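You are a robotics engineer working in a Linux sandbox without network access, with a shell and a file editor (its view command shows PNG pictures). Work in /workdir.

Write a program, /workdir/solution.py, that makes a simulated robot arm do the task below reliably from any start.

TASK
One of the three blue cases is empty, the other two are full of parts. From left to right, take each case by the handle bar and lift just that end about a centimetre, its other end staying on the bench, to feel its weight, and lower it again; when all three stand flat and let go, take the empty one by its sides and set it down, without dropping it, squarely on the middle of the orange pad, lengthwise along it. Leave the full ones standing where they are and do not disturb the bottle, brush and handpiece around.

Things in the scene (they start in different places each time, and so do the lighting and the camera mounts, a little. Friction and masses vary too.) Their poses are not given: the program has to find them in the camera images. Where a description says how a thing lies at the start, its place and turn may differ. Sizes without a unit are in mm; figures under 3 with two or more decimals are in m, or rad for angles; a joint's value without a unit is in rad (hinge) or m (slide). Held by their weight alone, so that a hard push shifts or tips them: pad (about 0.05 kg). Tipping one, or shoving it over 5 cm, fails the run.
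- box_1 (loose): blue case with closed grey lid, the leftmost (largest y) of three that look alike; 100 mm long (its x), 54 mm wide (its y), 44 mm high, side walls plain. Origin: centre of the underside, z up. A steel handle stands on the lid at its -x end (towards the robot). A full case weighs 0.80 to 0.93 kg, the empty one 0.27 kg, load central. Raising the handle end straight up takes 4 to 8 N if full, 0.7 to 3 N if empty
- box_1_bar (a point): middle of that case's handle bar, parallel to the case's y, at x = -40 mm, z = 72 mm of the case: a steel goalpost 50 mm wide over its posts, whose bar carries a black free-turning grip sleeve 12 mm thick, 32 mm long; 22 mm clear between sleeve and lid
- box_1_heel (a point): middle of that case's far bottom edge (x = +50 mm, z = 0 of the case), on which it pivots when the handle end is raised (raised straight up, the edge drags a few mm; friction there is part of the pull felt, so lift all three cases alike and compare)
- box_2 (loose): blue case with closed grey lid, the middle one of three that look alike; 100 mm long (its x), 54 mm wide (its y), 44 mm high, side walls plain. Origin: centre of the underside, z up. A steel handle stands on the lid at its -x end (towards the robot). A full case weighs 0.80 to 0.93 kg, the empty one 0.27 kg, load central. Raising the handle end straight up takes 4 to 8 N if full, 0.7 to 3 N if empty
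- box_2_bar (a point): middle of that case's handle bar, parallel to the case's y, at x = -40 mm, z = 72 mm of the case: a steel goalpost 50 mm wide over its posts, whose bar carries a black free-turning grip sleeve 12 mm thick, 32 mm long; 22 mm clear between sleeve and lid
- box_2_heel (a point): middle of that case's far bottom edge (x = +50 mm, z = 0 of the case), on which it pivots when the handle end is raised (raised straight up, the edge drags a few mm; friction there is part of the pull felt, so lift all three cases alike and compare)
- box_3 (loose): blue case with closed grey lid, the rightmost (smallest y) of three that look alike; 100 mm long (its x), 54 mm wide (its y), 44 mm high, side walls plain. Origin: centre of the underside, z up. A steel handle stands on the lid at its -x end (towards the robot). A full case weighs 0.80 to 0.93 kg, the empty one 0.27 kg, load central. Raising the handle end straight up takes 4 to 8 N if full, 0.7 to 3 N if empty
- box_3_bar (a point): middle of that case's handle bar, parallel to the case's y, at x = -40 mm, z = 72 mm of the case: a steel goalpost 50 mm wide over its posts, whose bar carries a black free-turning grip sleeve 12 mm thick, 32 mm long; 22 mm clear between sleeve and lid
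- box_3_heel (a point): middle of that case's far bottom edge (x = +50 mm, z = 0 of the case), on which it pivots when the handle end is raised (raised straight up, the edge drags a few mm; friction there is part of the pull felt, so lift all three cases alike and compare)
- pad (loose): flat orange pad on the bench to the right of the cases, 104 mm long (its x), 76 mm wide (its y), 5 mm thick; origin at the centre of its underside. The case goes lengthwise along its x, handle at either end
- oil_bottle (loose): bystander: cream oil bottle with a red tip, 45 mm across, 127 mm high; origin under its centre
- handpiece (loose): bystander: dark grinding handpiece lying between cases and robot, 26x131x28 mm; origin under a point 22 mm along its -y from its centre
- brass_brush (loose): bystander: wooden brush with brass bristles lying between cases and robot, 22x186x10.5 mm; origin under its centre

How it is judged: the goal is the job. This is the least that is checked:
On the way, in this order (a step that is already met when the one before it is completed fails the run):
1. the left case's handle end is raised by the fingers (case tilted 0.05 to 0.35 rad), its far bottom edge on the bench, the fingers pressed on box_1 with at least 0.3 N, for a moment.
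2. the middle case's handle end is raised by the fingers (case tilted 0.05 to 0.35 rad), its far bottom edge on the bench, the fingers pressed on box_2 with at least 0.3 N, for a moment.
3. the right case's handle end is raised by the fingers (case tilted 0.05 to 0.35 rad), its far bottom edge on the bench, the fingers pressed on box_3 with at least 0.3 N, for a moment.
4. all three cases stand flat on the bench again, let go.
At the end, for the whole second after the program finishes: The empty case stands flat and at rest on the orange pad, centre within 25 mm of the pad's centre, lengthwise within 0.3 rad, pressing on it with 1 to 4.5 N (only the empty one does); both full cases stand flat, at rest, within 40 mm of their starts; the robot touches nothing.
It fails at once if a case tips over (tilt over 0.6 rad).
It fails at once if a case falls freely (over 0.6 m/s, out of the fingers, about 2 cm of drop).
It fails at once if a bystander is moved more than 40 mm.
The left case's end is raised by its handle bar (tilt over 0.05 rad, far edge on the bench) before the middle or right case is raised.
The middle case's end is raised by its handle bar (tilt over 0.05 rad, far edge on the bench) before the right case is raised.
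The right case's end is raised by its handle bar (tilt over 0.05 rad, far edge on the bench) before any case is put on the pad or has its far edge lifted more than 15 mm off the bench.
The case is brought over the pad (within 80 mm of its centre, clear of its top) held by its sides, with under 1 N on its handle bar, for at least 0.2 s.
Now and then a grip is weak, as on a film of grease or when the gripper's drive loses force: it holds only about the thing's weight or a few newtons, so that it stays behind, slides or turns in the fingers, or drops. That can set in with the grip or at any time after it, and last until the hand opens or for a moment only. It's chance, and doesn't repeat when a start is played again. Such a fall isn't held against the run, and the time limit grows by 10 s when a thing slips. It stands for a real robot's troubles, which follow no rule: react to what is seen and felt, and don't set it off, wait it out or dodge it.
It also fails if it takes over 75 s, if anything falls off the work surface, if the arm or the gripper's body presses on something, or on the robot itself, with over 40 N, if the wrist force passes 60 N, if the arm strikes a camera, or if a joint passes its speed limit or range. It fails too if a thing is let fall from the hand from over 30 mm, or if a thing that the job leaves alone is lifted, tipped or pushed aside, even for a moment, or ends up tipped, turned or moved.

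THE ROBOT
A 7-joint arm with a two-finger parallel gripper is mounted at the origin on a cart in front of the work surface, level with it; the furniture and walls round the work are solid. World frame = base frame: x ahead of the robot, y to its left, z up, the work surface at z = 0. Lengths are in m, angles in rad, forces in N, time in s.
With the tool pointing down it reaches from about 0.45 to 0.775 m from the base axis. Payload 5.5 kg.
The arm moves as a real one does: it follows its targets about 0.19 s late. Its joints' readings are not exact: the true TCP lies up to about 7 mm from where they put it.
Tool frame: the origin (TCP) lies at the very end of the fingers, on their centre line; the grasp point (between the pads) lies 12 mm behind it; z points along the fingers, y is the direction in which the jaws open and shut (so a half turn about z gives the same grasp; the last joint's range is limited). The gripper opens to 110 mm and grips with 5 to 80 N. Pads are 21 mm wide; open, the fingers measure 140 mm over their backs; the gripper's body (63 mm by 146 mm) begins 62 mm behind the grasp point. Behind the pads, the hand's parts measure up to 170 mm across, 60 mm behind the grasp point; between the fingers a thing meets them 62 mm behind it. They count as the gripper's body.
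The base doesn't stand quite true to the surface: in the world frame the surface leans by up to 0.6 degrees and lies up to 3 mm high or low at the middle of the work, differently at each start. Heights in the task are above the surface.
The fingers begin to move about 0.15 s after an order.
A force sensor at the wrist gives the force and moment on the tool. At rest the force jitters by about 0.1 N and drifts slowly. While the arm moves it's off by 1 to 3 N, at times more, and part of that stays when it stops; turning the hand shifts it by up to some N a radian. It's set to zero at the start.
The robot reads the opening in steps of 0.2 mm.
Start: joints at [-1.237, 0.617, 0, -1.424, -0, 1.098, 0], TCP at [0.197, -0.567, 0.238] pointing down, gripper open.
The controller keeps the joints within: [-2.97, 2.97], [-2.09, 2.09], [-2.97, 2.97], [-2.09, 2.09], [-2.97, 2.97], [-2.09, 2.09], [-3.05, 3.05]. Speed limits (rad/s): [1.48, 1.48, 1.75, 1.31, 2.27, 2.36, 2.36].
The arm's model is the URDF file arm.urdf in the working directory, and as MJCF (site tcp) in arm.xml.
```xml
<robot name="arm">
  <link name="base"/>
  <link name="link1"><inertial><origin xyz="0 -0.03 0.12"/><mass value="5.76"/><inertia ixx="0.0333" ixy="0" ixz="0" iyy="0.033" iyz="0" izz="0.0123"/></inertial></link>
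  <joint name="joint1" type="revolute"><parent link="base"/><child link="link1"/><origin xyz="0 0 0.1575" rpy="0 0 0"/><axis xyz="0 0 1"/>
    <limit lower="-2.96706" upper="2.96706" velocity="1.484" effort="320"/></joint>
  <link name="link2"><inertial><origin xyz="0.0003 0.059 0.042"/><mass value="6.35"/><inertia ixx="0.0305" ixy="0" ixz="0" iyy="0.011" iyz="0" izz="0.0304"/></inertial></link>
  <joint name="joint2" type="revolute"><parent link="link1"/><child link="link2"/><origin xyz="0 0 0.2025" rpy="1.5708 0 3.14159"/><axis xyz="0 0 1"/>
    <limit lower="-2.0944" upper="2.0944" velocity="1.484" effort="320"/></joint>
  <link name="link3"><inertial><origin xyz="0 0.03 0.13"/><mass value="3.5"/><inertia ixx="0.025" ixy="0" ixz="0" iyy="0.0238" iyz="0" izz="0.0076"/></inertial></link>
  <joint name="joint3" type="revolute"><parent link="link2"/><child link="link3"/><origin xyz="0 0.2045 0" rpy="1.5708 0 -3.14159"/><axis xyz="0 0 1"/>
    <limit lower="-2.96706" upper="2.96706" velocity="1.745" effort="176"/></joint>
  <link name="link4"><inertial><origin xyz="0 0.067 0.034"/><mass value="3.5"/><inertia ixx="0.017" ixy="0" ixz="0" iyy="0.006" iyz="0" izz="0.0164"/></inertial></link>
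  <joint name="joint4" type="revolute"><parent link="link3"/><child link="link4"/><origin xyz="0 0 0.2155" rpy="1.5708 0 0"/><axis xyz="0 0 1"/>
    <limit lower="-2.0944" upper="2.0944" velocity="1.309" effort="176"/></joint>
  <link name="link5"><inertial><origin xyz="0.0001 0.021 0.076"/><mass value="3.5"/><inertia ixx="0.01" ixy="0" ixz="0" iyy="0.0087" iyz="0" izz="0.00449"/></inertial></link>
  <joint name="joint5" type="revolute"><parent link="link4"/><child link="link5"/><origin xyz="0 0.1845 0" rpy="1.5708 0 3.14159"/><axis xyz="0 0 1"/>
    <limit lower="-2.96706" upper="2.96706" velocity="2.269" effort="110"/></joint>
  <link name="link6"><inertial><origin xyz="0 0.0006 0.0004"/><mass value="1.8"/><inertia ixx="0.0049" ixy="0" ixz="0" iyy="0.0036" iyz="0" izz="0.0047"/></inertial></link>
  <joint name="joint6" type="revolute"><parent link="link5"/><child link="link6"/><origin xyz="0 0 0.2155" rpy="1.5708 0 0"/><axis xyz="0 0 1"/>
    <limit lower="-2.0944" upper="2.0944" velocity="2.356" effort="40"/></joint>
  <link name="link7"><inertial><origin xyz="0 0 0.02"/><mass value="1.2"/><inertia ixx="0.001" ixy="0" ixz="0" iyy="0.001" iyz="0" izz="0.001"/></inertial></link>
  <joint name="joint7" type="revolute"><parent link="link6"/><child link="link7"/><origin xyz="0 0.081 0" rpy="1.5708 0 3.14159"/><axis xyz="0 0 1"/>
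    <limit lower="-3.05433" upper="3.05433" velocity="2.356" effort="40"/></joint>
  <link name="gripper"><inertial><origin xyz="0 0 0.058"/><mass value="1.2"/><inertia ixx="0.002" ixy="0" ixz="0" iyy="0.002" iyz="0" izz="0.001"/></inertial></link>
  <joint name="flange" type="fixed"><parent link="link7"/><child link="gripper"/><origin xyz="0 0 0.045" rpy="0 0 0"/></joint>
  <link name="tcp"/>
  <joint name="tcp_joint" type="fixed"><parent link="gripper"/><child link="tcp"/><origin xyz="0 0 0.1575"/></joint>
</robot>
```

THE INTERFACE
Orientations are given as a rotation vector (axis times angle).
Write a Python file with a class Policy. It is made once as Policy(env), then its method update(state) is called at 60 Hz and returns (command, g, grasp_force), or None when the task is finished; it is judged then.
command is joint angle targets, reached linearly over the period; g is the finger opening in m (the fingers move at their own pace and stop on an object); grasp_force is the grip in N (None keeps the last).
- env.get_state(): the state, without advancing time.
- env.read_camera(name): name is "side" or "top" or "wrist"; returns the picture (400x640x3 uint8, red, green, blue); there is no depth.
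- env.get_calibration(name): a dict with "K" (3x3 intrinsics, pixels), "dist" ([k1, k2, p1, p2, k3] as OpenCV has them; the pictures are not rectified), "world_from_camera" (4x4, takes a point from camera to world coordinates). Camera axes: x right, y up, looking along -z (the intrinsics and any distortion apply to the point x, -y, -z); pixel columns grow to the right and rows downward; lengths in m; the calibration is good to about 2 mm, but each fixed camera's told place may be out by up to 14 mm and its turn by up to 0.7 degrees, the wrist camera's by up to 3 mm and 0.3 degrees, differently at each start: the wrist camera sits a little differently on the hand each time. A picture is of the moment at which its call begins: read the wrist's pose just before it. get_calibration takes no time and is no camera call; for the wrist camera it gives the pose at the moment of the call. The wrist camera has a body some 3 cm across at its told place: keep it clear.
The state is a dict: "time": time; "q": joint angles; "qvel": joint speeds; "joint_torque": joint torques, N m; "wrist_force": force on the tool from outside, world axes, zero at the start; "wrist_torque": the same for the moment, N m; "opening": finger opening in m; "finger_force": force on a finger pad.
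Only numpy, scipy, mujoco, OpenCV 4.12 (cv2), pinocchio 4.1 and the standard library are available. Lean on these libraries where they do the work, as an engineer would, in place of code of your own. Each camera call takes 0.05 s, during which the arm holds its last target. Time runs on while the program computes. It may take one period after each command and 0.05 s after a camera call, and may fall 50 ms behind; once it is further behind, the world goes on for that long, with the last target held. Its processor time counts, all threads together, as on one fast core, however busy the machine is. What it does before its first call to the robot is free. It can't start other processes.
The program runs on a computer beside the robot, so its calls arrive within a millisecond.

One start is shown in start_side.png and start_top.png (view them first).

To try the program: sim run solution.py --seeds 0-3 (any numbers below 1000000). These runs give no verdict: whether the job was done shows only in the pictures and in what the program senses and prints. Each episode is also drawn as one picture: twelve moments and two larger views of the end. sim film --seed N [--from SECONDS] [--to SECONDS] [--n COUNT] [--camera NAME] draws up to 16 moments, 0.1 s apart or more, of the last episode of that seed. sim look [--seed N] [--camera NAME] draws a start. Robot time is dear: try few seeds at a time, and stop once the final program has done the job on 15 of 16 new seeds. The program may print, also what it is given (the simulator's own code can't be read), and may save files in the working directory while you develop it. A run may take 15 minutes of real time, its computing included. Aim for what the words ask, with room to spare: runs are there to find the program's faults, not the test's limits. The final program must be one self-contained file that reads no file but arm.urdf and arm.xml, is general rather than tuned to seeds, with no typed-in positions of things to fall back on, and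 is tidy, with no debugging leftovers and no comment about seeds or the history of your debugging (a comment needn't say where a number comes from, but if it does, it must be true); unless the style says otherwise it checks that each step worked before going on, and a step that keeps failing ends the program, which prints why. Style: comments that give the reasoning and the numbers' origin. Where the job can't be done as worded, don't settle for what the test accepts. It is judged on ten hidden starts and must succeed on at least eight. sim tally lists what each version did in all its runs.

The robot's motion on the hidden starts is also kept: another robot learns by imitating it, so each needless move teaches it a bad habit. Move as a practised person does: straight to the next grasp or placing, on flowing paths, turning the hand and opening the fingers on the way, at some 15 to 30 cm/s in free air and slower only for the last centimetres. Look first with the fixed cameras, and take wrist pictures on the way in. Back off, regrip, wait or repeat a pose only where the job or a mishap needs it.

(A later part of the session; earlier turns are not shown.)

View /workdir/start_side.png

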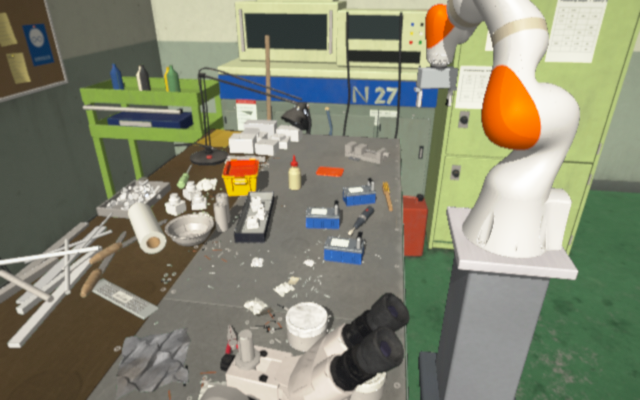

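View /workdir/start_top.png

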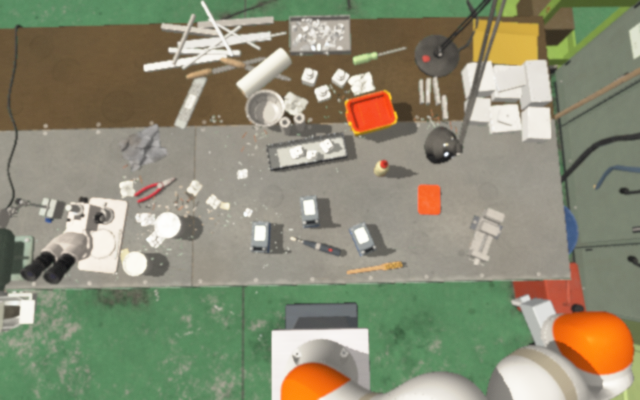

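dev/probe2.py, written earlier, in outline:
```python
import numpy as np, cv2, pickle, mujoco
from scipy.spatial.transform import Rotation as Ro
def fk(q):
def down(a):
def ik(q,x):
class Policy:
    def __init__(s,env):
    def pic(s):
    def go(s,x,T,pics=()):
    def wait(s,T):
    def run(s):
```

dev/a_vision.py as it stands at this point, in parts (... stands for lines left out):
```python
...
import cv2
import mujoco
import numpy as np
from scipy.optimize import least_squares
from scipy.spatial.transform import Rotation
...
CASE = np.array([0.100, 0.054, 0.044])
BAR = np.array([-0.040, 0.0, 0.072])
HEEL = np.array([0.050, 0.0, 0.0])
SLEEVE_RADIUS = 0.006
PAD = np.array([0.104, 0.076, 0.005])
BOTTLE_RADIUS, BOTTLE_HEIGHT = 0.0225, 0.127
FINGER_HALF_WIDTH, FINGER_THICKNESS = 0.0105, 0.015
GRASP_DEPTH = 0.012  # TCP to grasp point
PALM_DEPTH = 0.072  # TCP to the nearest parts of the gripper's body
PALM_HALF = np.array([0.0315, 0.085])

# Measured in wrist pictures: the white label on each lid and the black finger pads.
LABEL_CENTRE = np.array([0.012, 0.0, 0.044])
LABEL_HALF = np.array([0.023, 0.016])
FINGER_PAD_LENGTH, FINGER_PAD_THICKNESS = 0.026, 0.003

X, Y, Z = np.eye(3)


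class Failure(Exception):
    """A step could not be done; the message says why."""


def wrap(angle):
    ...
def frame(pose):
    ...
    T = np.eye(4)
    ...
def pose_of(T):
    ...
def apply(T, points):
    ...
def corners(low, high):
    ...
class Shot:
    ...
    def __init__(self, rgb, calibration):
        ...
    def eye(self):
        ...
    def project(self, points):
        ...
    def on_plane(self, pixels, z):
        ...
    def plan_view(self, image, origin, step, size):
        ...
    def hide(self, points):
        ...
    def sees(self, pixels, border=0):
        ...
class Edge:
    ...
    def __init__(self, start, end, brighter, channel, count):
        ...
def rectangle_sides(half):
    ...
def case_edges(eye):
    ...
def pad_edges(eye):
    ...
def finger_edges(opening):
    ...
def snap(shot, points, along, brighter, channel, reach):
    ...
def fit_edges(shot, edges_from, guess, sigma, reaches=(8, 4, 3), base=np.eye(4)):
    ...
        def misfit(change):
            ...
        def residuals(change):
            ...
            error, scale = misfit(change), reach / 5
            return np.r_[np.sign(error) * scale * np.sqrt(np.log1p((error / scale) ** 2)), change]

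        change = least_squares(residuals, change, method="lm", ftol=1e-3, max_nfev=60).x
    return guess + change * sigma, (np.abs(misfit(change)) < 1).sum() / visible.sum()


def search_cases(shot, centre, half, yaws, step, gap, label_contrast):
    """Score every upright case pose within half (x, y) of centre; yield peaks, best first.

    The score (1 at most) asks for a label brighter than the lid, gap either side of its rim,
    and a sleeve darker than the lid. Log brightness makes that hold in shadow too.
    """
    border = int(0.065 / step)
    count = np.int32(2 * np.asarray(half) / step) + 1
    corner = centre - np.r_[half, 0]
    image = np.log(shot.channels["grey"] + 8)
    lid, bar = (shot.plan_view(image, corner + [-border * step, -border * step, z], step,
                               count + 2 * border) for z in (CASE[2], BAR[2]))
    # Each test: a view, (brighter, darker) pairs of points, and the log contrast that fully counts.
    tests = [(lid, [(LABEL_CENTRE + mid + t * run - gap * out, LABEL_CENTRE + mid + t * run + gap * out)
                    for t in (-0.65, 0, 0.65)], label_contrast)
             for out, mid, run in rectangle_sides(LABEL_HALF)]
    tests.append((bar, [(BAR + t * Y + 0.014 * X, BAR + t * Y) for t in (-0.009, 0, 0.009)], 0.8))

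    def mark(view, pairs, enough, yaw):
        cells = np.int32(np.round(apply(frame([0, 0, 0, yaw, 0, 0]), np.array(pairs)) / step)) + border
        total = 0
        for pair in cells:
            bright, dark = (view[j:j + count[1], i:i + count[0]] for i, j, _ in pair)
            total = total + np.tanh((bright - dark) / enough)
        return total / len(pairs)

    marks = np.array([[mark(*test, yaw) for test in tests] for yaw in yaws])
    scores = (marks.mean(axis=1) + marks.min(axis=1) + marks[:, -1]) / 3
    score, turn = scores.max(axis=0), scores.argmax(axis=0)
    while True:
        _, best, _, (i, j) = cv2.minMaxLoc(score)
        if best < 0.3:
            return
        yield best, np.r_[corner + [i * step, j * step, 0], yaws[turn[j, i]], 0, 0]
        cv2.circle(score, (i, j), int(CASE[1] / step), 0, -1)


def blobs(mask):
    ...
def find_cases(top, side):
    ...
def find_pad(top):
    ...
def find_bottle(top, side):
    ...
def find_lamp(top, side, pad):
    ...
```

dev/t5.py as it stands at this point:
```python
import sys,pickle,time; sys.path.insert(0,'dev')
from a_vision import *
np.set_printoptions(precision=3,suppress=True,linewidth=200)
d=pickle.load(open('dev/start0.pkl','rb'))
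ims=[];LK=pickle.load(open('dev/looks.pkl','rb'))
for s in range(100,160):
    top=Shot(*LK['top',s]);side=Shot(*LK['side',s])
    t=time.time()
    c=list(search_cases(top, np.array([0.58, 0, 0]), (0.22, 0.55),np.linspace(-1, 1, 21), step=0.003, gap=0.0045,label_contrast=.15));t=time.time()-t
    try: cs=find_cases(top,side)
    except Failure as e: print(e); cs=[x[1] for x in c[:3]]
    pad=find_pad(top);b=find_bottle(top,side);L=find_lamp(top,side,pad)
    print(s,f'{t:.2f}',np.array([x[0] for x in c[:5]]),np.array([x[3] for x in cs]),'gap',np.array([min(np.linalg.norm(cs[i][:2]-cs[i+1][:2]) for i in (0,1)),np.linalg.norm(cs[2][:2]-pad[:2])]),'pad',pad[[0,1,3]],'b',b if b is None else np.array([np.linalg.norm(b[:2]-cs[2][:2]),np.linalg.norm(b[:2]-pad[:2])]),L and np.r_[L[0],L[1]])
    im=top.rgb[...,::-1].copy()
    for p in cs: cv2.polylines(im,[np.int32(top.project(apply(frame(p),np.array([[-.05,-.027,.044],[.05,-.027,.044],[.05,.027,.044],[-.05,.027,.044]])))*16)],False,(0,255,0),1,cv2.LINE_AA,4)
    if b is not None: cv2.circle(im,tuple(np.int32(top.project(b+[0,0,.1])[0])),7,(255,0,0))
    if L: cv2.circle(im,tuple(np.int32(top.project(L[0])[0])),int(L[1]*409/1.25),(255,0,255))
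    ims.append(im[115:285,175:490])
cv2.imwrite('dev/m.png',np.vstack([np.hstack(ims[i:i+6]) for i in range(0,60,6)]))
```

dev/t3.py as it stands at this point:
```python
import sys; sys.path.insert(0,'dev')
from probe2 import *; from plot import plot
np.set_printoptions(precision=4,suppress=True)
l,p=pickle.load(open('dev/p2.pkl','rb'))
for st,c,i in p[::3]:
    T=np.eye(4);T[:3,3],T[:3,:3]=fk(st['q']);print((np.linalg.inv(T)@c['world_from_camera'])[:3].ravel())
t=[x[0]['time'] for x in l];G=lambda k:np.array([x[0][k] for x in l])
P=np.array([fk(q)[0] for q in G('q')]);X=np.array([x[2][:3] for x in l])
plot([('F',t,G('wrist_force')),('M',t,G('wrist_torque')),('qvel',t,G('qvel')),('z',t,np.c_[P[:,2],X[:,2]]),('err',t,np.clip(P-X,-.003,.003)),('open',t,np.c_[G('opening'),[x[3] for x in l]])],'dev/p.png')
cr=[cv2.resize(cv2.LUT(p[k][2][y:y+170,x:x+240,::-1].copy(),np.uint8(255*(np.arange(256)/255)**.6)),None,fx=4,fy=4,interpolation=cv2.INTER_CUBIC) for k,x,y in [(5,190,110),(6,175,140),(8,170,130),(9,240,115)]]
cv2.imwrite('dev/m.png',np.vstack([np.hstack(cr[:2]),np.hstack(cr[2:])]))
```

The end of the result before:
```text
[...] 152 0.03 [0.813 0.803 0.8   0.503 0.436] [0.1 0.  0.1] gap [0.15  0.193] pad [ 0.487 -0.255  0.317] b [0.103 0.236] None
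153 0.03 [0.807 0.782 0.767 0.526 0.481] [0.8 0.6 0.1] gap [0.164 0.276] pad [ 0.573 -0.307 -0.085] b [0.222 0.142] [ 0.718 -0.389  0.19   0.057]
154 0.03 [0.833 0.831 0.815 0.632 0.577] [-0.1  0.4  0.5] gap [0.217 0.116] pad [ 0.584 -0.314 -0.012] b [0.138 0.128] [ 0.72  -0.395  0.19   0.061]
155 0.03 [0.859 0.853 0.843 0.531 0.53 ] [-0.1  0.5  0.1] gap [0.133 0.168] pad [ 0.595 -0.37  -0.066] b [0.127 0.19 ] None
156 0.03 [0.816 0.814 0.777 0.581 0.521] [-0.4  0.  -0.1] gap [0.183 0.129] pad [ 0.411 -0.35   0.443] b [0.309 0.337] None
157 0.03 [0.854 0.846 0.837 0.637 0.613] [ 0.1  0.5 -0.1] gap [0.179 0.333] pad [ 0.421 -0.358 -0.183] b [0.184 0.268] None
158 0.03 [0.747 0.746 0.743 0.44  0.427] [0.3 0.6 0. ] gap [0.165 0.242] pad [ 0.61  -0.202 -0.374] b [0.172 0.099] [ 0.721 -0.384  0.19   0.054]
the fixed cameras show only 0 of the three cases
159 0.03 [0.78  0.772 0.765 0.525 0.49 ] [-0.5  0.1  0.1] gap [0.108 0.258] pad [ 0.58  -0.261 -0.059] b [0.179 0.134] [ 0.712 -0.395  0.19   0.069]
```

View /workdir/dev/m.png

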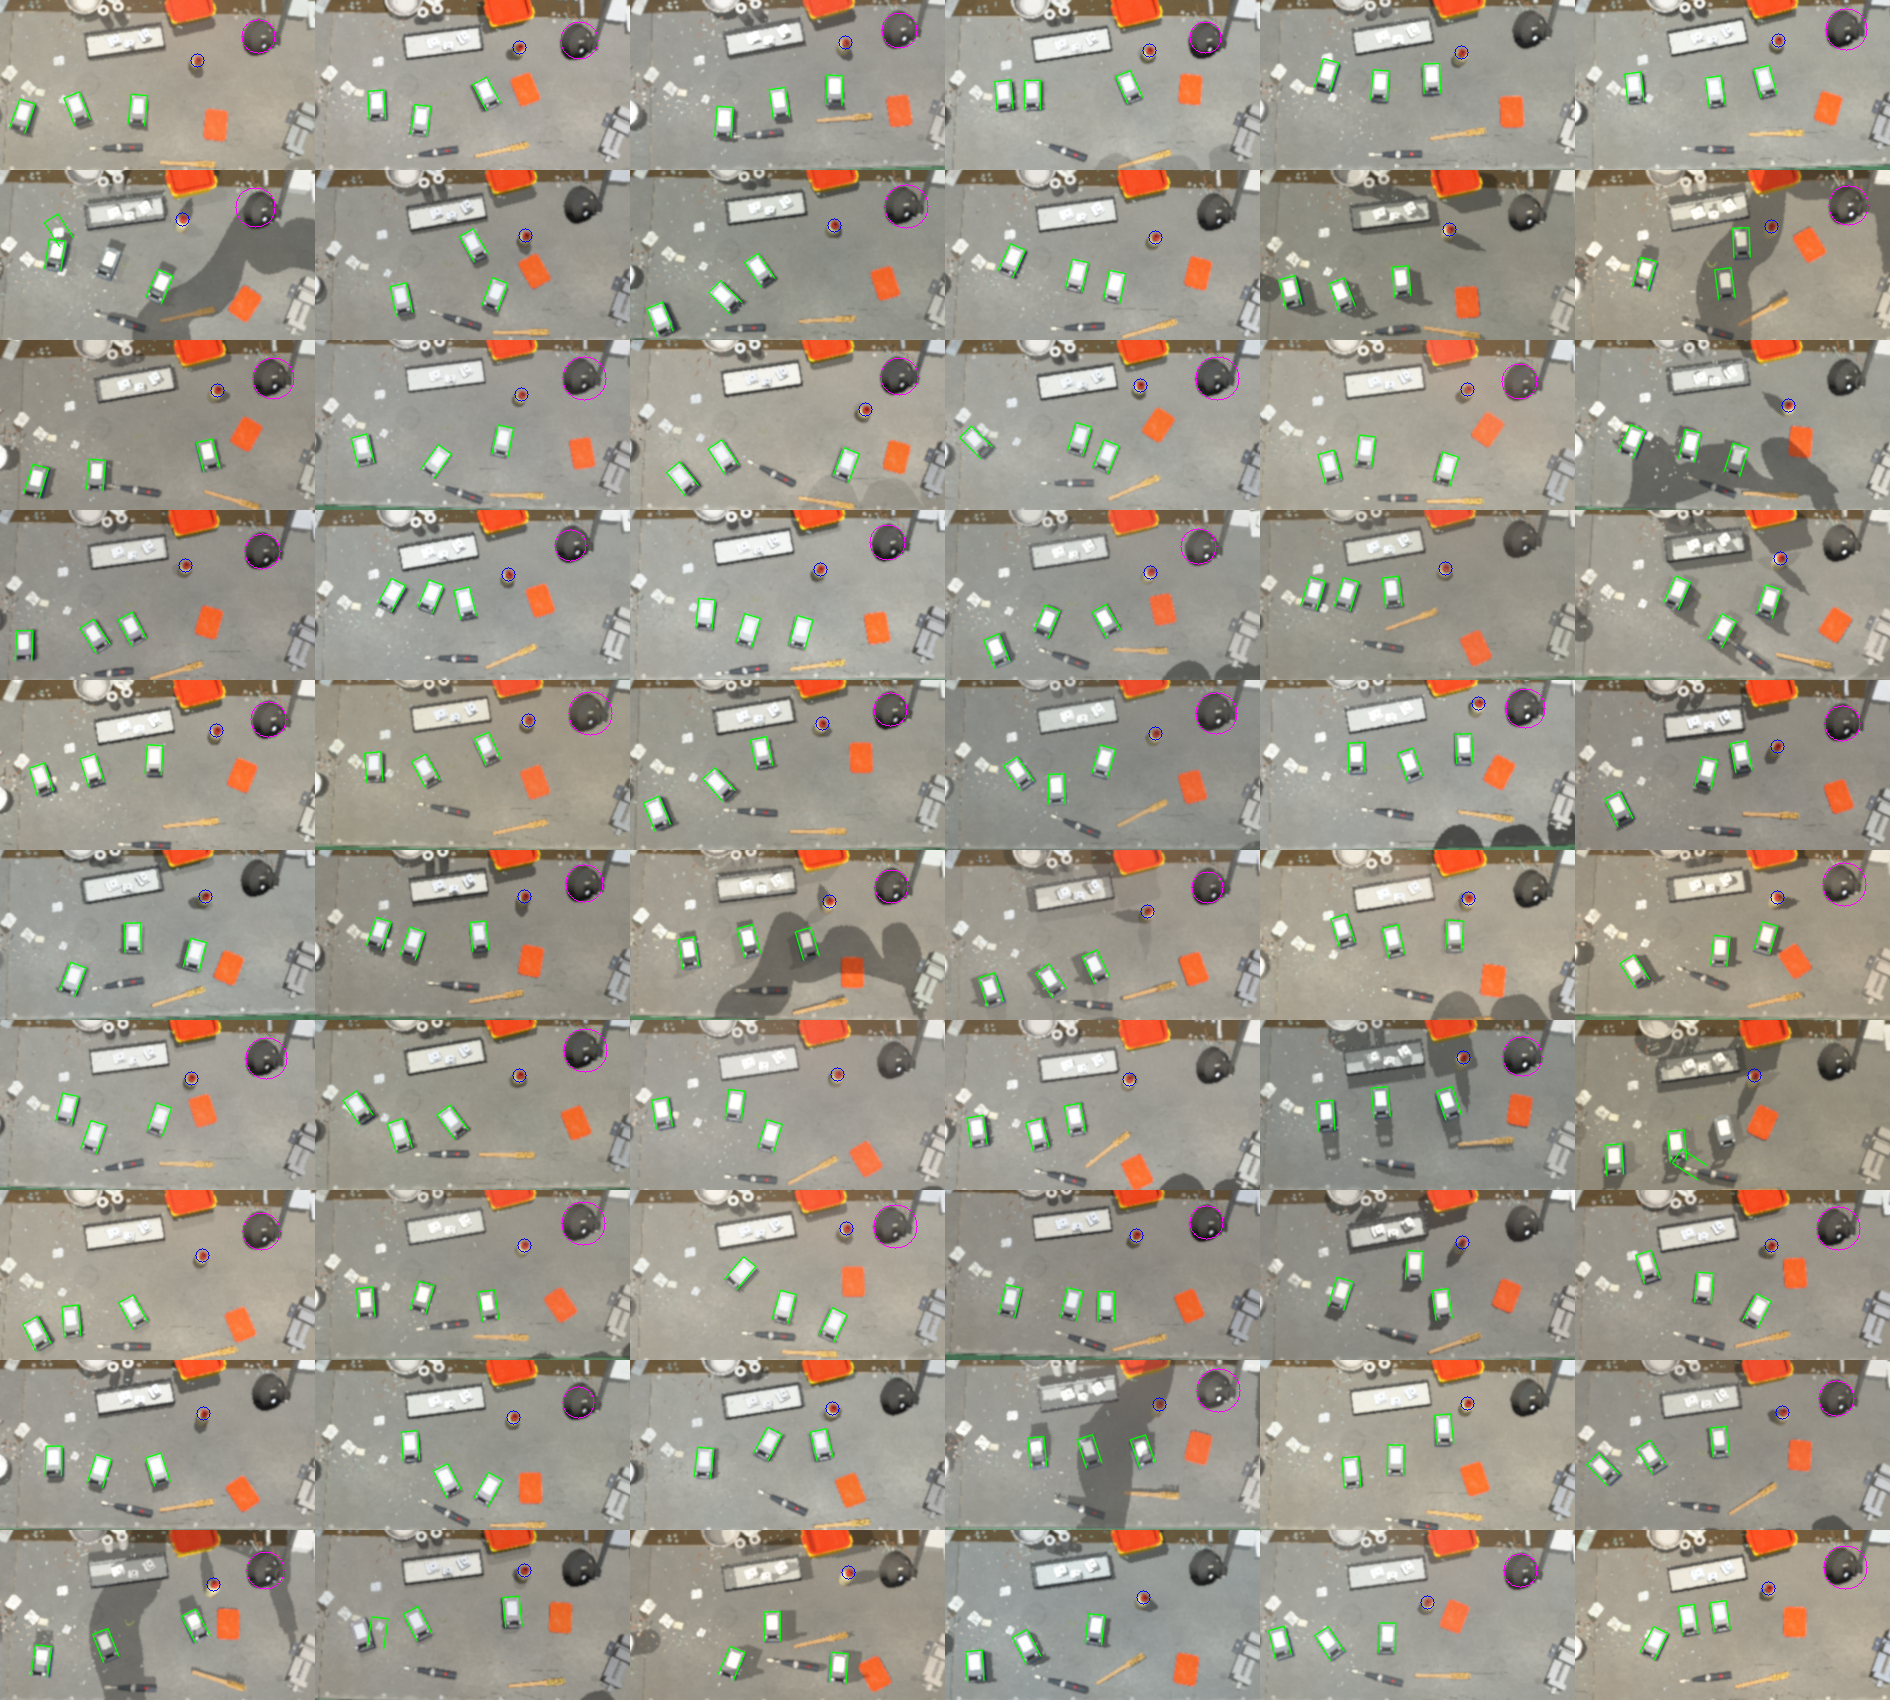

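```bash
cd /workdir; python3 -c "
import cv2,numpy as np
c=[cv2.resize(cv2.imread(f'dev/looks/side_{s}.png')[95:315,230:420],None,fx=2.5,fy=2.5,interpolation=cv2.INTER_CUBIC) for s in (102,115,129,141,106,155,137,159)]
cv2.imwrite('dev/m.png',np.vstack([np.hstack(c[:4]),np.hstack(c[4:])]))
for s in range(100,160):
    i=cv2.imread(f'dev/looks/side_{s}.png')[170:310,270:400].reshape(-1,3).astype(float);k=np.argsort(i[:,2]-i[:,0])[:300];print(s,i[k].mean(0)[::-1].round(),end='; ')
"
```

View /workdir/dev/m.png

```text
100 [30. 59. 98.]; 101 [26. 52. 88.]; 102 [ 70.  96. 142.]; 103 [ 33.  65. 114.]; 104 [ 38.  73. 122.]; 105 [26. 54. 92.]; 106 [ 36.  69. 115.]; 107 [ 31.  63. 109.]; 108 [ 36.  77. 131.]; 109 [28. 54. 93.]; 110 [ 47. 102. 172.]; 111 [ 44.  82. 127.]; 112 [ 40.  83. 141.]; 113 [ 28.  59. 100.]; 114 [ 34.  74. 125.]; 115 [50. 67. 99.]; 116 [ 34.  74. 126.]; 117 [ 54.  81. 128.]; 118 [ 30.  63. 107.]; 119 [28. 57. 99.]; 120 [27. 58. 98.]; 121 [ 45.  94. 157.]; 122 [ 30.  63. 107.]; 123 [ 39.  84. 143.]; 124 [ 39.  74. 123.]; 125 [28. 59. 98.]; 126 [ 33.  71. 117.]; 127 [ 33.  70. 119.]; 128 [ 36.  67. 111.]; 129 [ 64.  87. 127.]; 130 [ 30.  60. 102.]; 131 [ 33.  66. 113.]; 132 [ 51.  81. 125.]; 133 [ 38.  80. 137.]; 134 [28. 60. 96.]; 135 [ 46.  93. 154.]; 136 [ 33.  70. 120.]; 137 [ 67.  88. 124.]; 138 [ 31.  63. 101.]; 139 [ 28.  59. 100.]; 140 [ 44.  90. 155.]; 141 [ 37.  70. 116.]; 142 [ 58.  75. 104.]; 143 [ 34.  68. 116.]; 144 [ 38.  82. 135.]; 145 [ 70.  87. 117.]; 146 [31. 59. 96.]; 147 [ 71.  84. 114.]; 148 [ 55.  76. 112.]; 149 [ 57.  88. 135.]; 150 [ 33.  71. 123.]; 151 [ 59.  97. 148.]; 152 [ 34.  72. 119.]; 153 [ 40.  79. 126.]; 154 [ 61.  88. 138.]; 155 [ 29.  64. 108.]; 156 [ 45.  92. 158.]; 157 [ 40.  90. 163.]; 158 [ 38.  77. 133.]; 159 [ 78.  88. 113.];
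```

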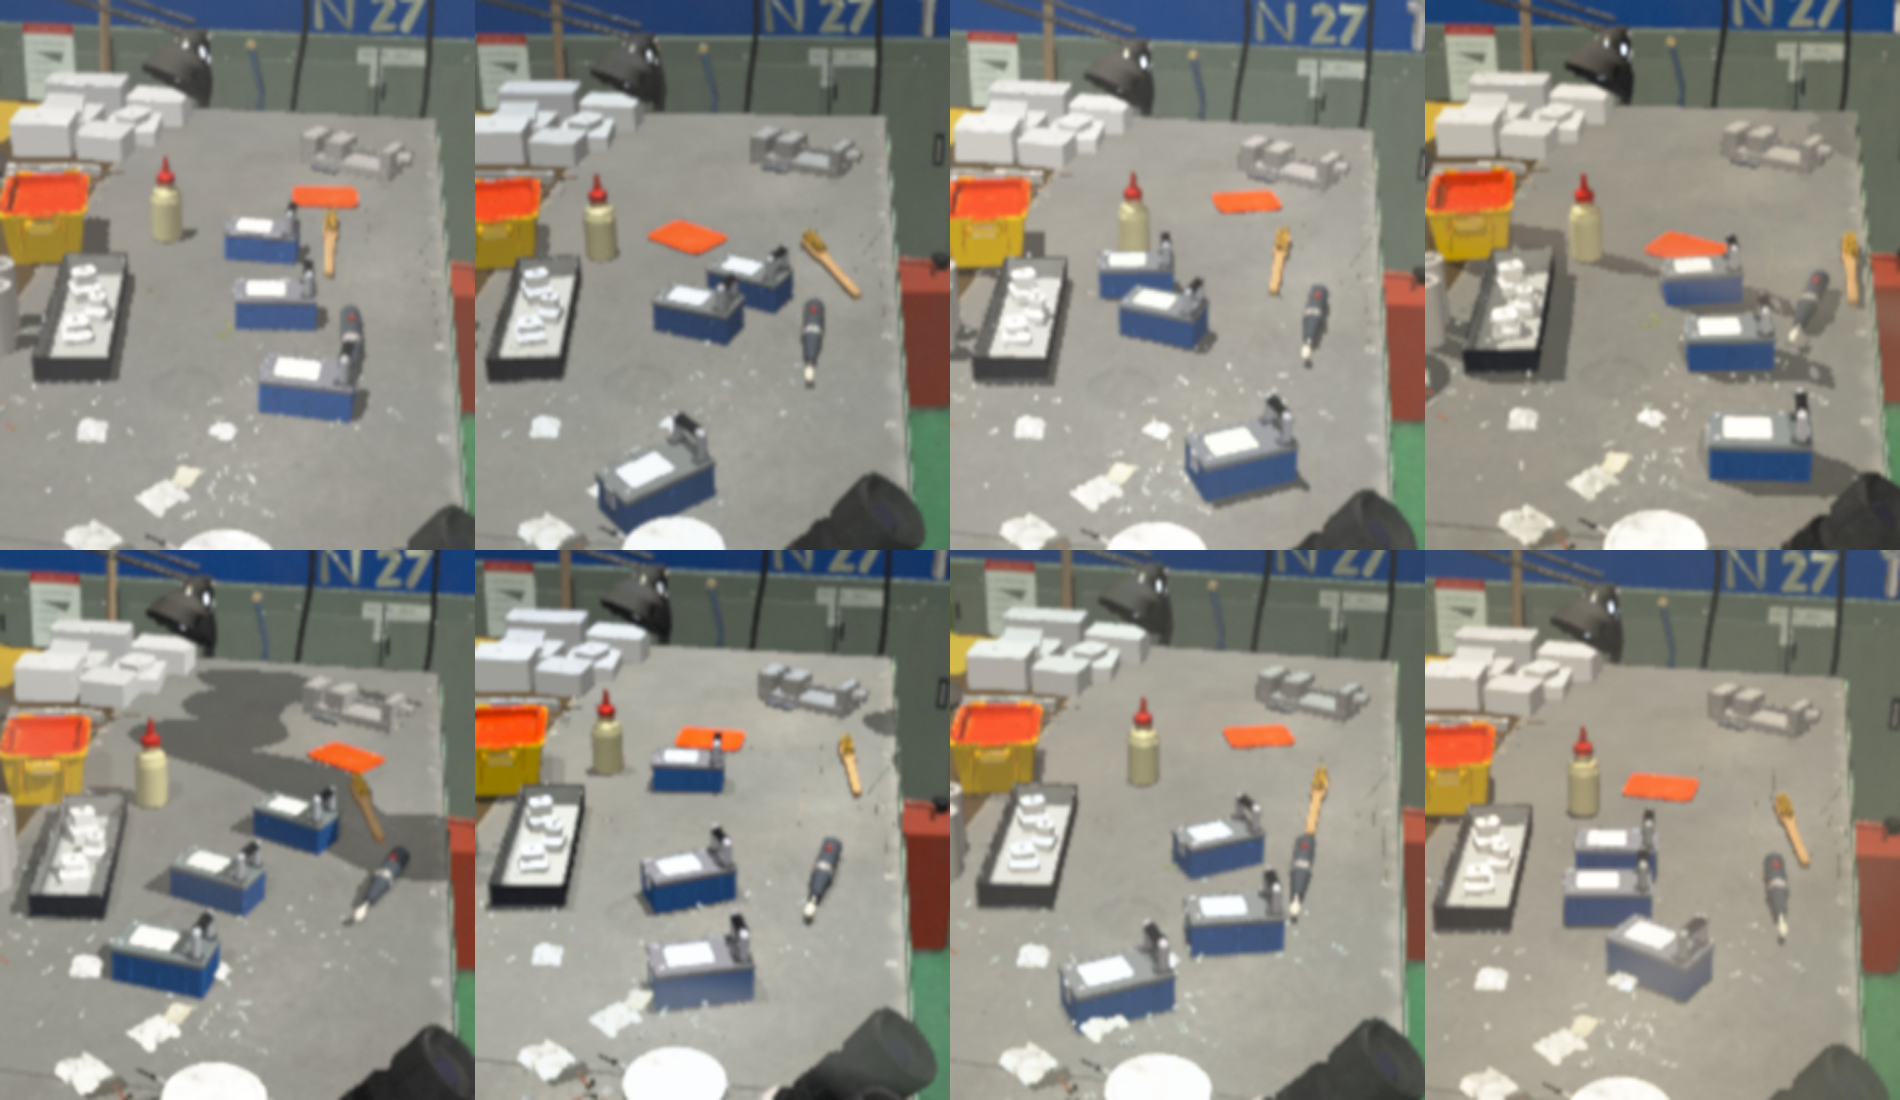

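```bash
cd /workdir; python3 - <<'E'
s=open('dev/a_vision.py').read()
a=s.index('def search_cases');
s=s[:a]+'''class PlanGrid:
    """Log brightness on a level grid about centre, to test a pattern at all its points at once.

    A contrast in log brightness is the same in light and in shadow.
    """

    def __init__(self, shot, centre, half, step):
        self.step, self.border = step, int(0.08 / step)
        self.count = np.int32(2 * np.asarray(half) / step) + 1
        self.corner = centre - np.r_[half, 0]
        self.view = np.log(8 + shot.plan_view(shot.channels["grey"], self.corner - self.border * step * (X + Y),
                                              step, self.count + 2 * self.border))

    def contrast(self, pairs, enough):
        """From -1 to 1: how well each (brighter, darker) pair of offsets holds at each grid point."""
        total = 0
        for pair in np.int32(np.round(pairs / self.step)) + self.border:
            bright, dark = (self.view[j:j + self.count[1], i:i + self.count[0]] for i, j, _ in pair)
            total = total + np.tanh((bright - dark) / enough)
        return total / len(pairs)

    def point(self, i, j):
        return self.corner + self.step * np.array([i, j, 0])


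def search_cases(shot, centre, half, yaws, step, gap, label_contrast):
    """Score upright case poses within half (x, y) of centre; yield (score, pose), best first.

    The score, 1 at most, asks for a label brighter than the lid on all four sides (sampled gap
    either side of its rim) and for a sleeve darker than the lid.
    """
    lid, bar = (PlanGrid(shot, centre + z * Z, half, step) for z in (CASE[2], BAR[2]))
    tests = [(lid, [(LABEL_CENTRE + mid + t * run - gap * out, LABEL_CENTRE + mid + t * run + gap * out)
                    for t in (-0.65, 0, 0.65)], label_contrast)
             for out, mid, run in rectangle_sides(LABEL_HALF)]
    tests.append((bar, [(BAR + t * Y + 0.014 * X, BAR + t * Y) for t in (-0.009, 0, 0.009)], 0.8))
    marks = np.array([[grid.contrast(apply(frame([0, 0, 0, yaw, 0, 0]), np.array(pairs)), enough)
                       for grid, pairs, enough in tests] for yaw in yaws])
    scores = (marks.mean(axis=1) + marks.min(axis=1) + marks[:, -1]) / 3
    score, turn = scores.max(axis=0), scores.argmax(axis=0)
    while score.max() > 0.3:
        _, best, _, (i, j) = cv2.minMaxLoc(score)
        yield best, np.r_[lid.point(i, j) - CASE[2] * Z, yaws[turn[j, i]], 0, 0]
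        cv2.circle(score, (i, j), int(0.07 / step), 0, -1)  # no other case can be this near


def blobs(mask):
    return [c[:, 0] for c in cv2.findContours(np.uint8(mask), cv2.RETR_EXTERNAL, cv2.CHAIN_APPROX_NONE)[0]]


def find_cases(top, side):
    """The three cases, left to right: lid patterns from above, backed by blue in the side view."""
    rated = []
    # The search covers all that the arm reaches ahead of it, with handles towards the robot.
    for score, pose in search_cases(top, np.array([0.58, 0, 0]), (0.22, 0.55), np.linspace(-1, 1, 21),
                                    step=0.003, gap=0.0045, label_contrast=0.15):
        # The box is widened as the cameras disagree. Haze can pale the blue, so it has no veto.
        box = corners(CASE * [-0.5, -0.5, 0] - 0.012, CASE * [0.5, 0.5, 1] + 0.012)
        region = np.zeros_like(side.hidden)
        cv2.fillConvexPoly(region, cv2.convexHull(np.int32(side.project(apply(frame(pose), box)))), 1)
        if region.any():
            low, high = np.percentile(side.channels["blue"][region > 0], [30, 93])
            score += 0.2 * min((high - low) / 30, 1)
        rated.append((score, pose))
    cases = [pose for score, pose in sorted(rated, key=lambda entry: -entry[0])[:3] if score > 0.55]
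    if len(cases) < 3:
        raise Failure(f"the fixed cameras show only {len(cases)} of the three cases")
    return sorted(cases, key=lambda pose: -pose[1])


def find_pad(shot):
    """The orange patch within reach that has the pad's size (a bin is orange too), or None."""
    orange = np.uint8(shot.channels["orange"] > 0.45 * shot.channels["grey"] + 5)
    best, least = None, 0.03
    for outline in blobs(cv2.morphologyEx(orange, cv2.MORPH_OPEN, np.ones((5, 5), np.uint8))):
        centre, size, angle = cv2.minAreaRect(np.float32(shot.on_plane(outline, PAD[2])[:, :2]))
        error = np.abs(np.sort(size)[::-1] - PAD[:2]).sum()
        if error < least and centre[0] > 0.25 and np.hypot(*centre) < 0.85:
            yaw = np.radians(angle) + (np.pi / 2 if size[1] > size[0] else 0)
            best, least = np.r_[centre, 0, wrap(2 * yaw) / 2, 0, 0], error
    return best


def find_bottle(top, side):
    """The bottle's foot, or None: a small red spot that is red above cream in the side view."""
    red, green, blue = cv2.split(side.rgb.astype(np.float32))
    slack = np.ones((25, 25), np.uint8)  # pixels by which the fixed cameras may disagree
    cap = cv2.dilate(np.uint8((red > 1.6 * green) & (red > 50)), slack)
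    cream = (green > 1.12 * blue) & (green < 2 * blue) & (np.abs(red - green) < 0.15 * green)
    cream = cv2.dilate(cv2.blur(np.float32(cream), (7, 13)), slack)
    red, green, _ = cv2.split(top.rgb.astype(np.float32))
    best, most = None, 0.5
    for outline in blobs((red > 1.5 * green) & (red > 50)):
        point = top.on_plane(outline.mean(axis=0), 0.85 * BOTTLE_HEIGHT)[0]
        pixels = side.project([point, point * [1, 1, 0.4]])
        if 8 <= len(outline) <= 50 and point[0] > 0.35 and np.hypot(*point[:2]) < 0.9 and side.sees(pixels).all():
            (cap_column, cap_row), (column, row) = np.int32(pixels)
            if cap[cap_row, cap_column] and cream[row, column] > most:
                best, most = point * [1, 1, 0], cream[row, column]
    return best


def find_lamp(top, side, pad):
    """Centre of the lamp head if it hangs near the pad, else None.

    From above it is a disc darker than its surroundings nearly all round, which no shadow is.
    Its height is where that line of sight is darkest in the side view.
    """
    grid = PlanGrid(top, pad[:3] + 0.2 * Z, (0.22, 0.22), 0.004)
    spokes = [LAMP_RADIUS * np.array([np.cos(a), np.sin(a), 0]) for a in np.arange(16) * np.pi / 8]
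    score = grid.contrast(np.array([(1.25 * spoke, 0.75 * spoke) for spoke in spokes]), 0.3)
    _, best, _, cell = cv2.minMaxLoc(score)
    if best < 0.65:
        return None
    pixel = top.project(grid.point(*cell))
    sight = np.array([top.on_plane(pixel, z)[0] for z in np.arange(0.10, 0.35, 0.01)])
    brightness = cv2.remap(cv2.blur(side.rgb.max(axis=2), (15, 15)), np.float32(side.project(sight))[None],
                           None, cv2.INTER_LINEAR, borderMode=cv2.BORDER_REPLICATE)
    return sight[brightness.argmin()]
'''
s=s.replace("FINGER_PAD_LENGTH, FINGER_PAD_THICKNESS = 0.026, 0.003\n","FINGER_PAD_LENGTH, FINGER_PAD_THICKNESS = 0.026, 0.003\n# Measured in the fixed cameras' pictures: the head of the desk lamp that hangs over the bench.\nLAMP_RADIUS = 0.055\n")
open('dev/a_vision.py','w').write(s)
t=open('dev/t5.py').read()
t=t.replace("L and np.r_[L[0],L[1]]","L").replace("if L: cv2.circle(im,tuple(np.int32(top.project(L[0])[0])),int(L[1]*409/1.25)","if L is not None: cv2.circle(im,tuple(np.int32(top.project(L)[0])),18")
t=t.replace("f'{t:.2f}',np.array([x[0] for x in c[:5]]),np.array([x[3] for x in cs]),","all(any(np.allclose(p,x[1]) for x in c[:3]) for p in cs),")
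open('dev/t5.py','w').write(t)
E
python3 dev/t5.py
cat > dev/t6.py <<'E'
import sys,pickle,time; sys.path.insert(0,'dev')
from a_vision import *
from probe2 import fk
np.set_printoptions(precision=4,suppress=True,linewidth=200)
l,p=pickle.load(open('dev/p2.pkl','rb'))
for st,c,i in p:
    T=np.eye(4);T[:3,3],T[:3,:3]=fk(st['q']);sh=Shot(i,c);t=time.process_time()
    print('fing',*fit_edges(sh,lambda e:finger_edges(st['opening']),np.zeros(6),np.array([.003,.003,.003,.003,.003,.003]),base=T,reaches=(10,4,3)),time.process_time()-t)
for k,c0 in [(4,(.555,.2,0,.6)),(5,(.48,.31,0,.1)),(6,(.48,.31,0,.1)),(7,(.555,.2,0,.6)),(8,(.63,.03,0,.1)),(9,(.63,.03,0,.1))]:
    t=time.process_time();sh=Shot(p[k][2],p[k][1])
    sc,g=next(search_cases(sh,np.array(c0[:3]),(.035,.035),c0[3]+np.linspace(-.24,.24,7),.0015,.003,.4));t1=time.process_time()
    print(k,round(sc,2),g[:4],*fit_edges(sh,case_edges,g,np.array([.005,.005,.008,.08,.008,.008])),round(t1-t,3),round(time.process_time()-t1,3))
for k in (0,1,2,10):
    sh=Shot(p[k][2],p[k][1]);g=find_pad(sh);print(g,g is not None and fit_edges(sh,pad_edges,g,np.array([.005,.005,.008,.08,.005,.005])))
E
python3 dev/t6.py
```

```text
100 True gap [0.182 0.266] pad [ 0.47  -0.281 -0.111] b [0.247 0.209] None
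101 True gap [0.157 0.138] pad [ 0.602 -0.257  0.39 ] b [0.179 0.127] [ 0.724 -0.399  0.18 ]
102 True gap [0.189 0.234] pad [ 0.486 -0.418  0.065] b [0.15  0.286] [ 0.708 -0.385  0.19 ]
103 True gap [0.096 0.215] pad [ 0.599 -0.378 -0.05 ] b [0.126 0.187] [ 0.718 -0.393  0.19 ]
104 True gap [0.172 0.289] pad [ 0.49  -0.357 -0.058] b [0.118 0.249] [ 0.713 -0.38   0.19 ]
105 True gap [0.17  0.233] pad [ 0.497 -0.37  -0.342] b [0.13  0.274] [ 0.716 -0.394  0.19 ]
106 True gap [0.179 0.291] pad [ 0.455 -0.377 -0.591] b [0.221 0.337] None
107 True gap [0.179 0.163] pad [ 0.544 -0.26   0.45 ] b [0.209 0.107] [ 0.719 -0.387  0.19 ]
108 True gap [0.143 0.425] pad [ 0.503 -0.374  0.292] b [0.279 0.252] [ 0.722 -0.385  0.19 ]
109 True gap [0.128 0.288] pad [ 0.563 -0.38  -0.274] b [0.199 0.185] [ 0.725 -0.394  0.18 ]
110 True gap [0.171 0.231] pad [ 0.459 -0.236  0.067] b [0.226 0.237] None
111 True gap [0.148 0.233] pad [ 0.637 -0.306  0.496] b [0.103 0.143] [ 0.723 -0.389  0.19 ]
112 True gap [0.199 0.159] pad [ 0.575 -0.346 -0.566] b [0.208 0.17 ] [ 0.721 -0.396  0.18 ]
113 True gap [0.233 0.279] pad [ 0.498 -0.443  0.165] b [0.155 0.285] [ 0.717 -0.394  0.19 ]
114 True gap [0.15 0.18] pad [ 0.488 -0.425 -0.282] b [0.18  0.185] [ 0.711 -0.388  0.19 ]
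115 True gap [0.106 0.214] pad [ 0.606 -0.244 -0.591] b [0.251 0.132] [ 0.717 -0.391  0.19 ]
116 True gap [0.126 0.2  ] pad [ 0.604 -0.322 -0.604] b [0.259 0.137] [ 0.723 -0.389  0.19 ]
117 True gap [0.163 0.231] pad [ 0.541 -0.278 -0.1  ] b [0.243 0.119] [ 0.72  -0.385  0.19 ]
118 True gap [0.125 0.264] pad [ 0.518 -0.248 -0.301] b [0.269 0.194] [ 0.723 -0.394  0.18 ]
119 True gap [0.117 0.259] pad [ 0.579 -0.314  0.26 ] b [0.165 0.134] [ 0.722 -0.392  0.19 ]
120 True gap [0.152 0.261] pad [ 0.475 -0.385  0.121] b [0.208 0.27 ] [ 0.257 -0.64   0.1  ]
121 True gap [0.191 0.201] pad [ 0.556 -0.297  0.186] b [0.21 0.12] [ 0.723 -0.395  0.19 ]
122 True gap [0.111 0.333] pad [ 0.406 -0.268  0.411] b [0.185 0.269] None
123 True gap [0.185 0.24 ] pad [ 0.489 -0.416 -0.589] b [0.136 0.283] [ 0.712 -0.387  0.19 ]
124 True gap [0.173 0.306] pad [ 0.577 -0.332 -0.43 ] b [0.221 0.163] [ 0.72  -0.387  0.19 ]
125 True gap [0.174 0.197] pad [ 0.525 -0.255  0.336] b [0.155 0.193] [ 0.719 -0.387  0.19 ]
126 True gap [0.174 0.337] pad [ 0.61  -0.332 -0.049] b [0.212 0.167] [ 0.72  -0.398  0.18 ]
127 True gap [0.137 0.311] pad [ 0.509 -0.351  0.241] b [0.185 0.208] [ 0.716 -0.386  0.19 ]
128 True gap [0.18  0.143] pad [ 0.55  -0.346 -0.521] b [0.143 0.224] [ 0.721 -0.389  0.19 ]
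129 True gap [0.127 0.354] pad [ 0.517 -0.429  0.335] b [0.116 0.263] [ 0.72 -0.4   0.19]
130 True gap [0.214 0.126] pad [ 0.463 -0.323 -0.437] b [0.185 0.239] None
131 True gap [0.119 0.196] pad [ 0.498 -0.253 -0.183] b [0.193 0.203] [ 0.72  -0.399  0.18 ]
132 True gap [0.195 0.181] pad [ 0.469 -0.303  0.001] b [0.149 0.239] None
133 True gap [0.156 0.333] pad [ 0.485 -0.37   0.283] b [0.244 0.242] [ 0.708 -0.385  0.19 ]
134 True gap [0.172 0.197] pad [ 0.456 -0.294 -0.145] b [0.117 0.272] None
135 True gap [0.159 0.128] pad [ 0.496 -0.277  0.58 ] b [0.13  0.211] [ 0.719 -0.388  0.19 ]
136 True gap [0.132 0.156] pad [ 0.578 -0.224  0.294] b [0.165 0.103] [ 0.721 -0.387  0.19 ]
137 True gap [0.168 0.417] pad [ 0.518 -0.406  0.318] b [0.261 0.243] [ 0.721 -0.389  0.19 ]
138 True gap [0.157 0.331] pad [ 0.431 -0.333  0.51 ] b [0.295 0.285] None
139 True gap [0.134 0.273] pad [ 0.395 -0.171  0.466] b [0.218 0.299] [ 0.238 -0.056  0.28 ]
140 True gap [0.186 0.244] pad [ 0.579 -0.427 -0.185] b [0.145 0.253] [ 0.718 -0.394  0.19 ]
141 True gap [0.163 0.133] pad [ 0.563 -0.186 -0.442] b [0.198 0.141] [ 0.718 -0.397  0.19 ]
142 True gap [0.119 0.359] pad [ 0.45  -0.361  0.391] b [0.283 0.25 ] None
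143 True gap [0.189 0.249] pad [ 0.476 -0.355  0.55 ] b [0.224 0.23 ] [ 0.701 -0.385  0.18 ]
144 True gap [0.171 0.169] pad [ 0.577 -0.301 -0.024] b [0.31  0.161] [ 0.716 -0.396  0.19 ]
145 True gap [0.114 0.285] pad [ 0.482 -0.376  0.398] b [0.247 0.289] [ 0.705 -0.382  0.19 ]
146 True gap [0.161 0.228] pad [ 0.517 -0.369 -0.424] b [0.208 0.23 ] [ 0.719 -0.399  0.18 ]
147 True gap [0.189 0.188] pad [ 0.617 -0.297 -0.026] b [0.208 0.114] [ 0.723 -0.392  0.19 ]
148 True gap [0.157 0.299] pad [ 0.42  -0.328  0.562] b [0.23  0.288] None
149 True gap [0.138 0.146] pad [ 0.466 -0.261 -0.005] b [0.243 0.23 ] None
150 True gap [0.18  0.179] pad [ 0.446 -0.259  0.338] b [0.113 0.265] None
151 True gap [0.171 0.196] pad [ 0.568 -0.377 -0.286] b [0.153 0.192] [ 0.715 -0.388  0.19 ]
152 True gap [0.15  0.193] pad [ 0.487 -0.255  0.303] b [0.103 0.236] [ 0.71  -0.382  0.19 ]
153 True gap [0.164 0.276] pad [ 0.573 -0.307 -0.03 ] b [0.222 0.142] [ 0.724 -0.39   0.19 ]
154 True gap [0.217 0.117] pad [ 0.584 -0.315 -0.02 ] b [0.138 0.129] [ 0.727 -0.39   0.19 ]
155 True gap [0.187 0.168] pad [ 0.596 -0.37  -0.019] b [0.127 0.19 ] [ 0.715 -0.393  0.19 ]
156 True gap [0.183 0.129] pad [ 0.41  -0.35   0.448] b [0.309 0.338] None
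157 True gap [0.179 0.333] pad [ 0.421 -0.359 -0.166] b [0.184 0.269] None
158 True gap [0.165 0.243] pad [ 0.61  -0.202 -0.374] b [0.172 0.1  ] [ 0.721 -0.389  0.19 ]
159 True gap [0.108 0.258] pad [ 0.58  -0.261 -0.059] b [0.179 0.134] [ 0.723 -0.384  0.19 ]
fing [ 0.0012 -0.0006  0.0003 -0.002   0.     -0.002 ] 1.0 0.010677384000000067
fing [ 0.0012 -0.0006  0.0003 -0.0023 -0.     -0.0021] 1.0 0.008495494000000048
fing [ 0.0013 -0.0006  0.0004 -0.0021 -0.     -0.0021] 1.0 0.008375602999999954
fing [ 0.0013 -0.0006  0.0003 -0.002   0.     -0.0021] 1.0 0.00776627299999999
fing [ 0.0013 -0.0006  0.0004 -0.0022  0.     -0.0021] 1.0 0.007654823000000088
fing [ 0.0013 -0.0006  0.0006 -0.0027  0.     -0.0024] 0.9861111111111112 0.008226482999999951
fing [ 0.0015 -0.0007  0.0011 -0.      0.0001 -0.0013] 1.0 0.007600073000000096
fing [ 0.0015 -0.0008  0.0011 -0.0001  0.0001 -0.0013] 1.0 0.0076796730000000535
fing [ 0.0015 -0.0007  0.0011 -0.      0.0001 -0.0012] 1.0 0.007774262999999948
fing [ 0.0014 -0.0007  0.0008 -0.0011  0.0001 -0.0019] 1.0 0.0077022429999999975
fing [ 0.0014 -0.0007  0.0007 -0.0011  0.0001 -0.0018] 1.0 0.008333213999999867
4 0.94 [0.553 0.201 0.    0.6  ] [ 0.5525  0.1966  0.0085  0.6717 -0.0051  0.0016] 1.0 0.003 0.011
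5 0.96 [0.4705 0.3155 0.     0.26  ] [ 0.4701  0.3136  0.0083  0.1736 -0.002   0.0067] 0.9545454545454546 0.003 0.009
6 0.95 [0.4705 0.3155 0.     0.18  ] [ 0.4697  0.3135  0.0084  0.1733 -0.0034  0.0079] 0.9545454545454546 0.003 0.009
7 0.95 [0.5515 0.201  0.     0.6   ] [ 0.5519  0.1965  0.0082  0.6735 -0.0057  0.0034] 1.0 0.003 0.011
8 0.86 [0.6205 0.037  0.     0.26  ] [ 0.6191  0.0346  0.0077  0.1645 -0.0024  0.0061] 0.9886363636363636 0.003 0.011
9 0.88 [0.6175 0.034  0.     0.18  ] [0.6185 0.0336 0.0062 0.1665 0.     0.0003] 1.0 0.003 0.01
[ 0.5189 -0.2733  0.     -0.1332  0.      0.    ] (array([ 0.52  , -0.2698,  0.0002, -0.1368, -0.0015, -0.0042]), np.float64(0.75))
[ 0.5178 -0.2734  0.     -0.1321  0.      0.    ] (array([ 0.5175, -0.2727,  0.0031, -0.1361, -0.0002, -0.0005]), np.float64(0.75))
[ 0.5164 -0.2735  0.     -0.1383  0.      0.    ] (array([ 0.5167, -0.2738,  0.0027, -0.1363, -0.0001,  0.0001]), np.float64(1.0))
[ 0.5155 -0.2737  0.     -0.1405  0.      0.    ] (array([ 0.5153, -0.2738,  0.0012, -0.1368, -0.0008,  0.0002]), np.float64(1.0))
```

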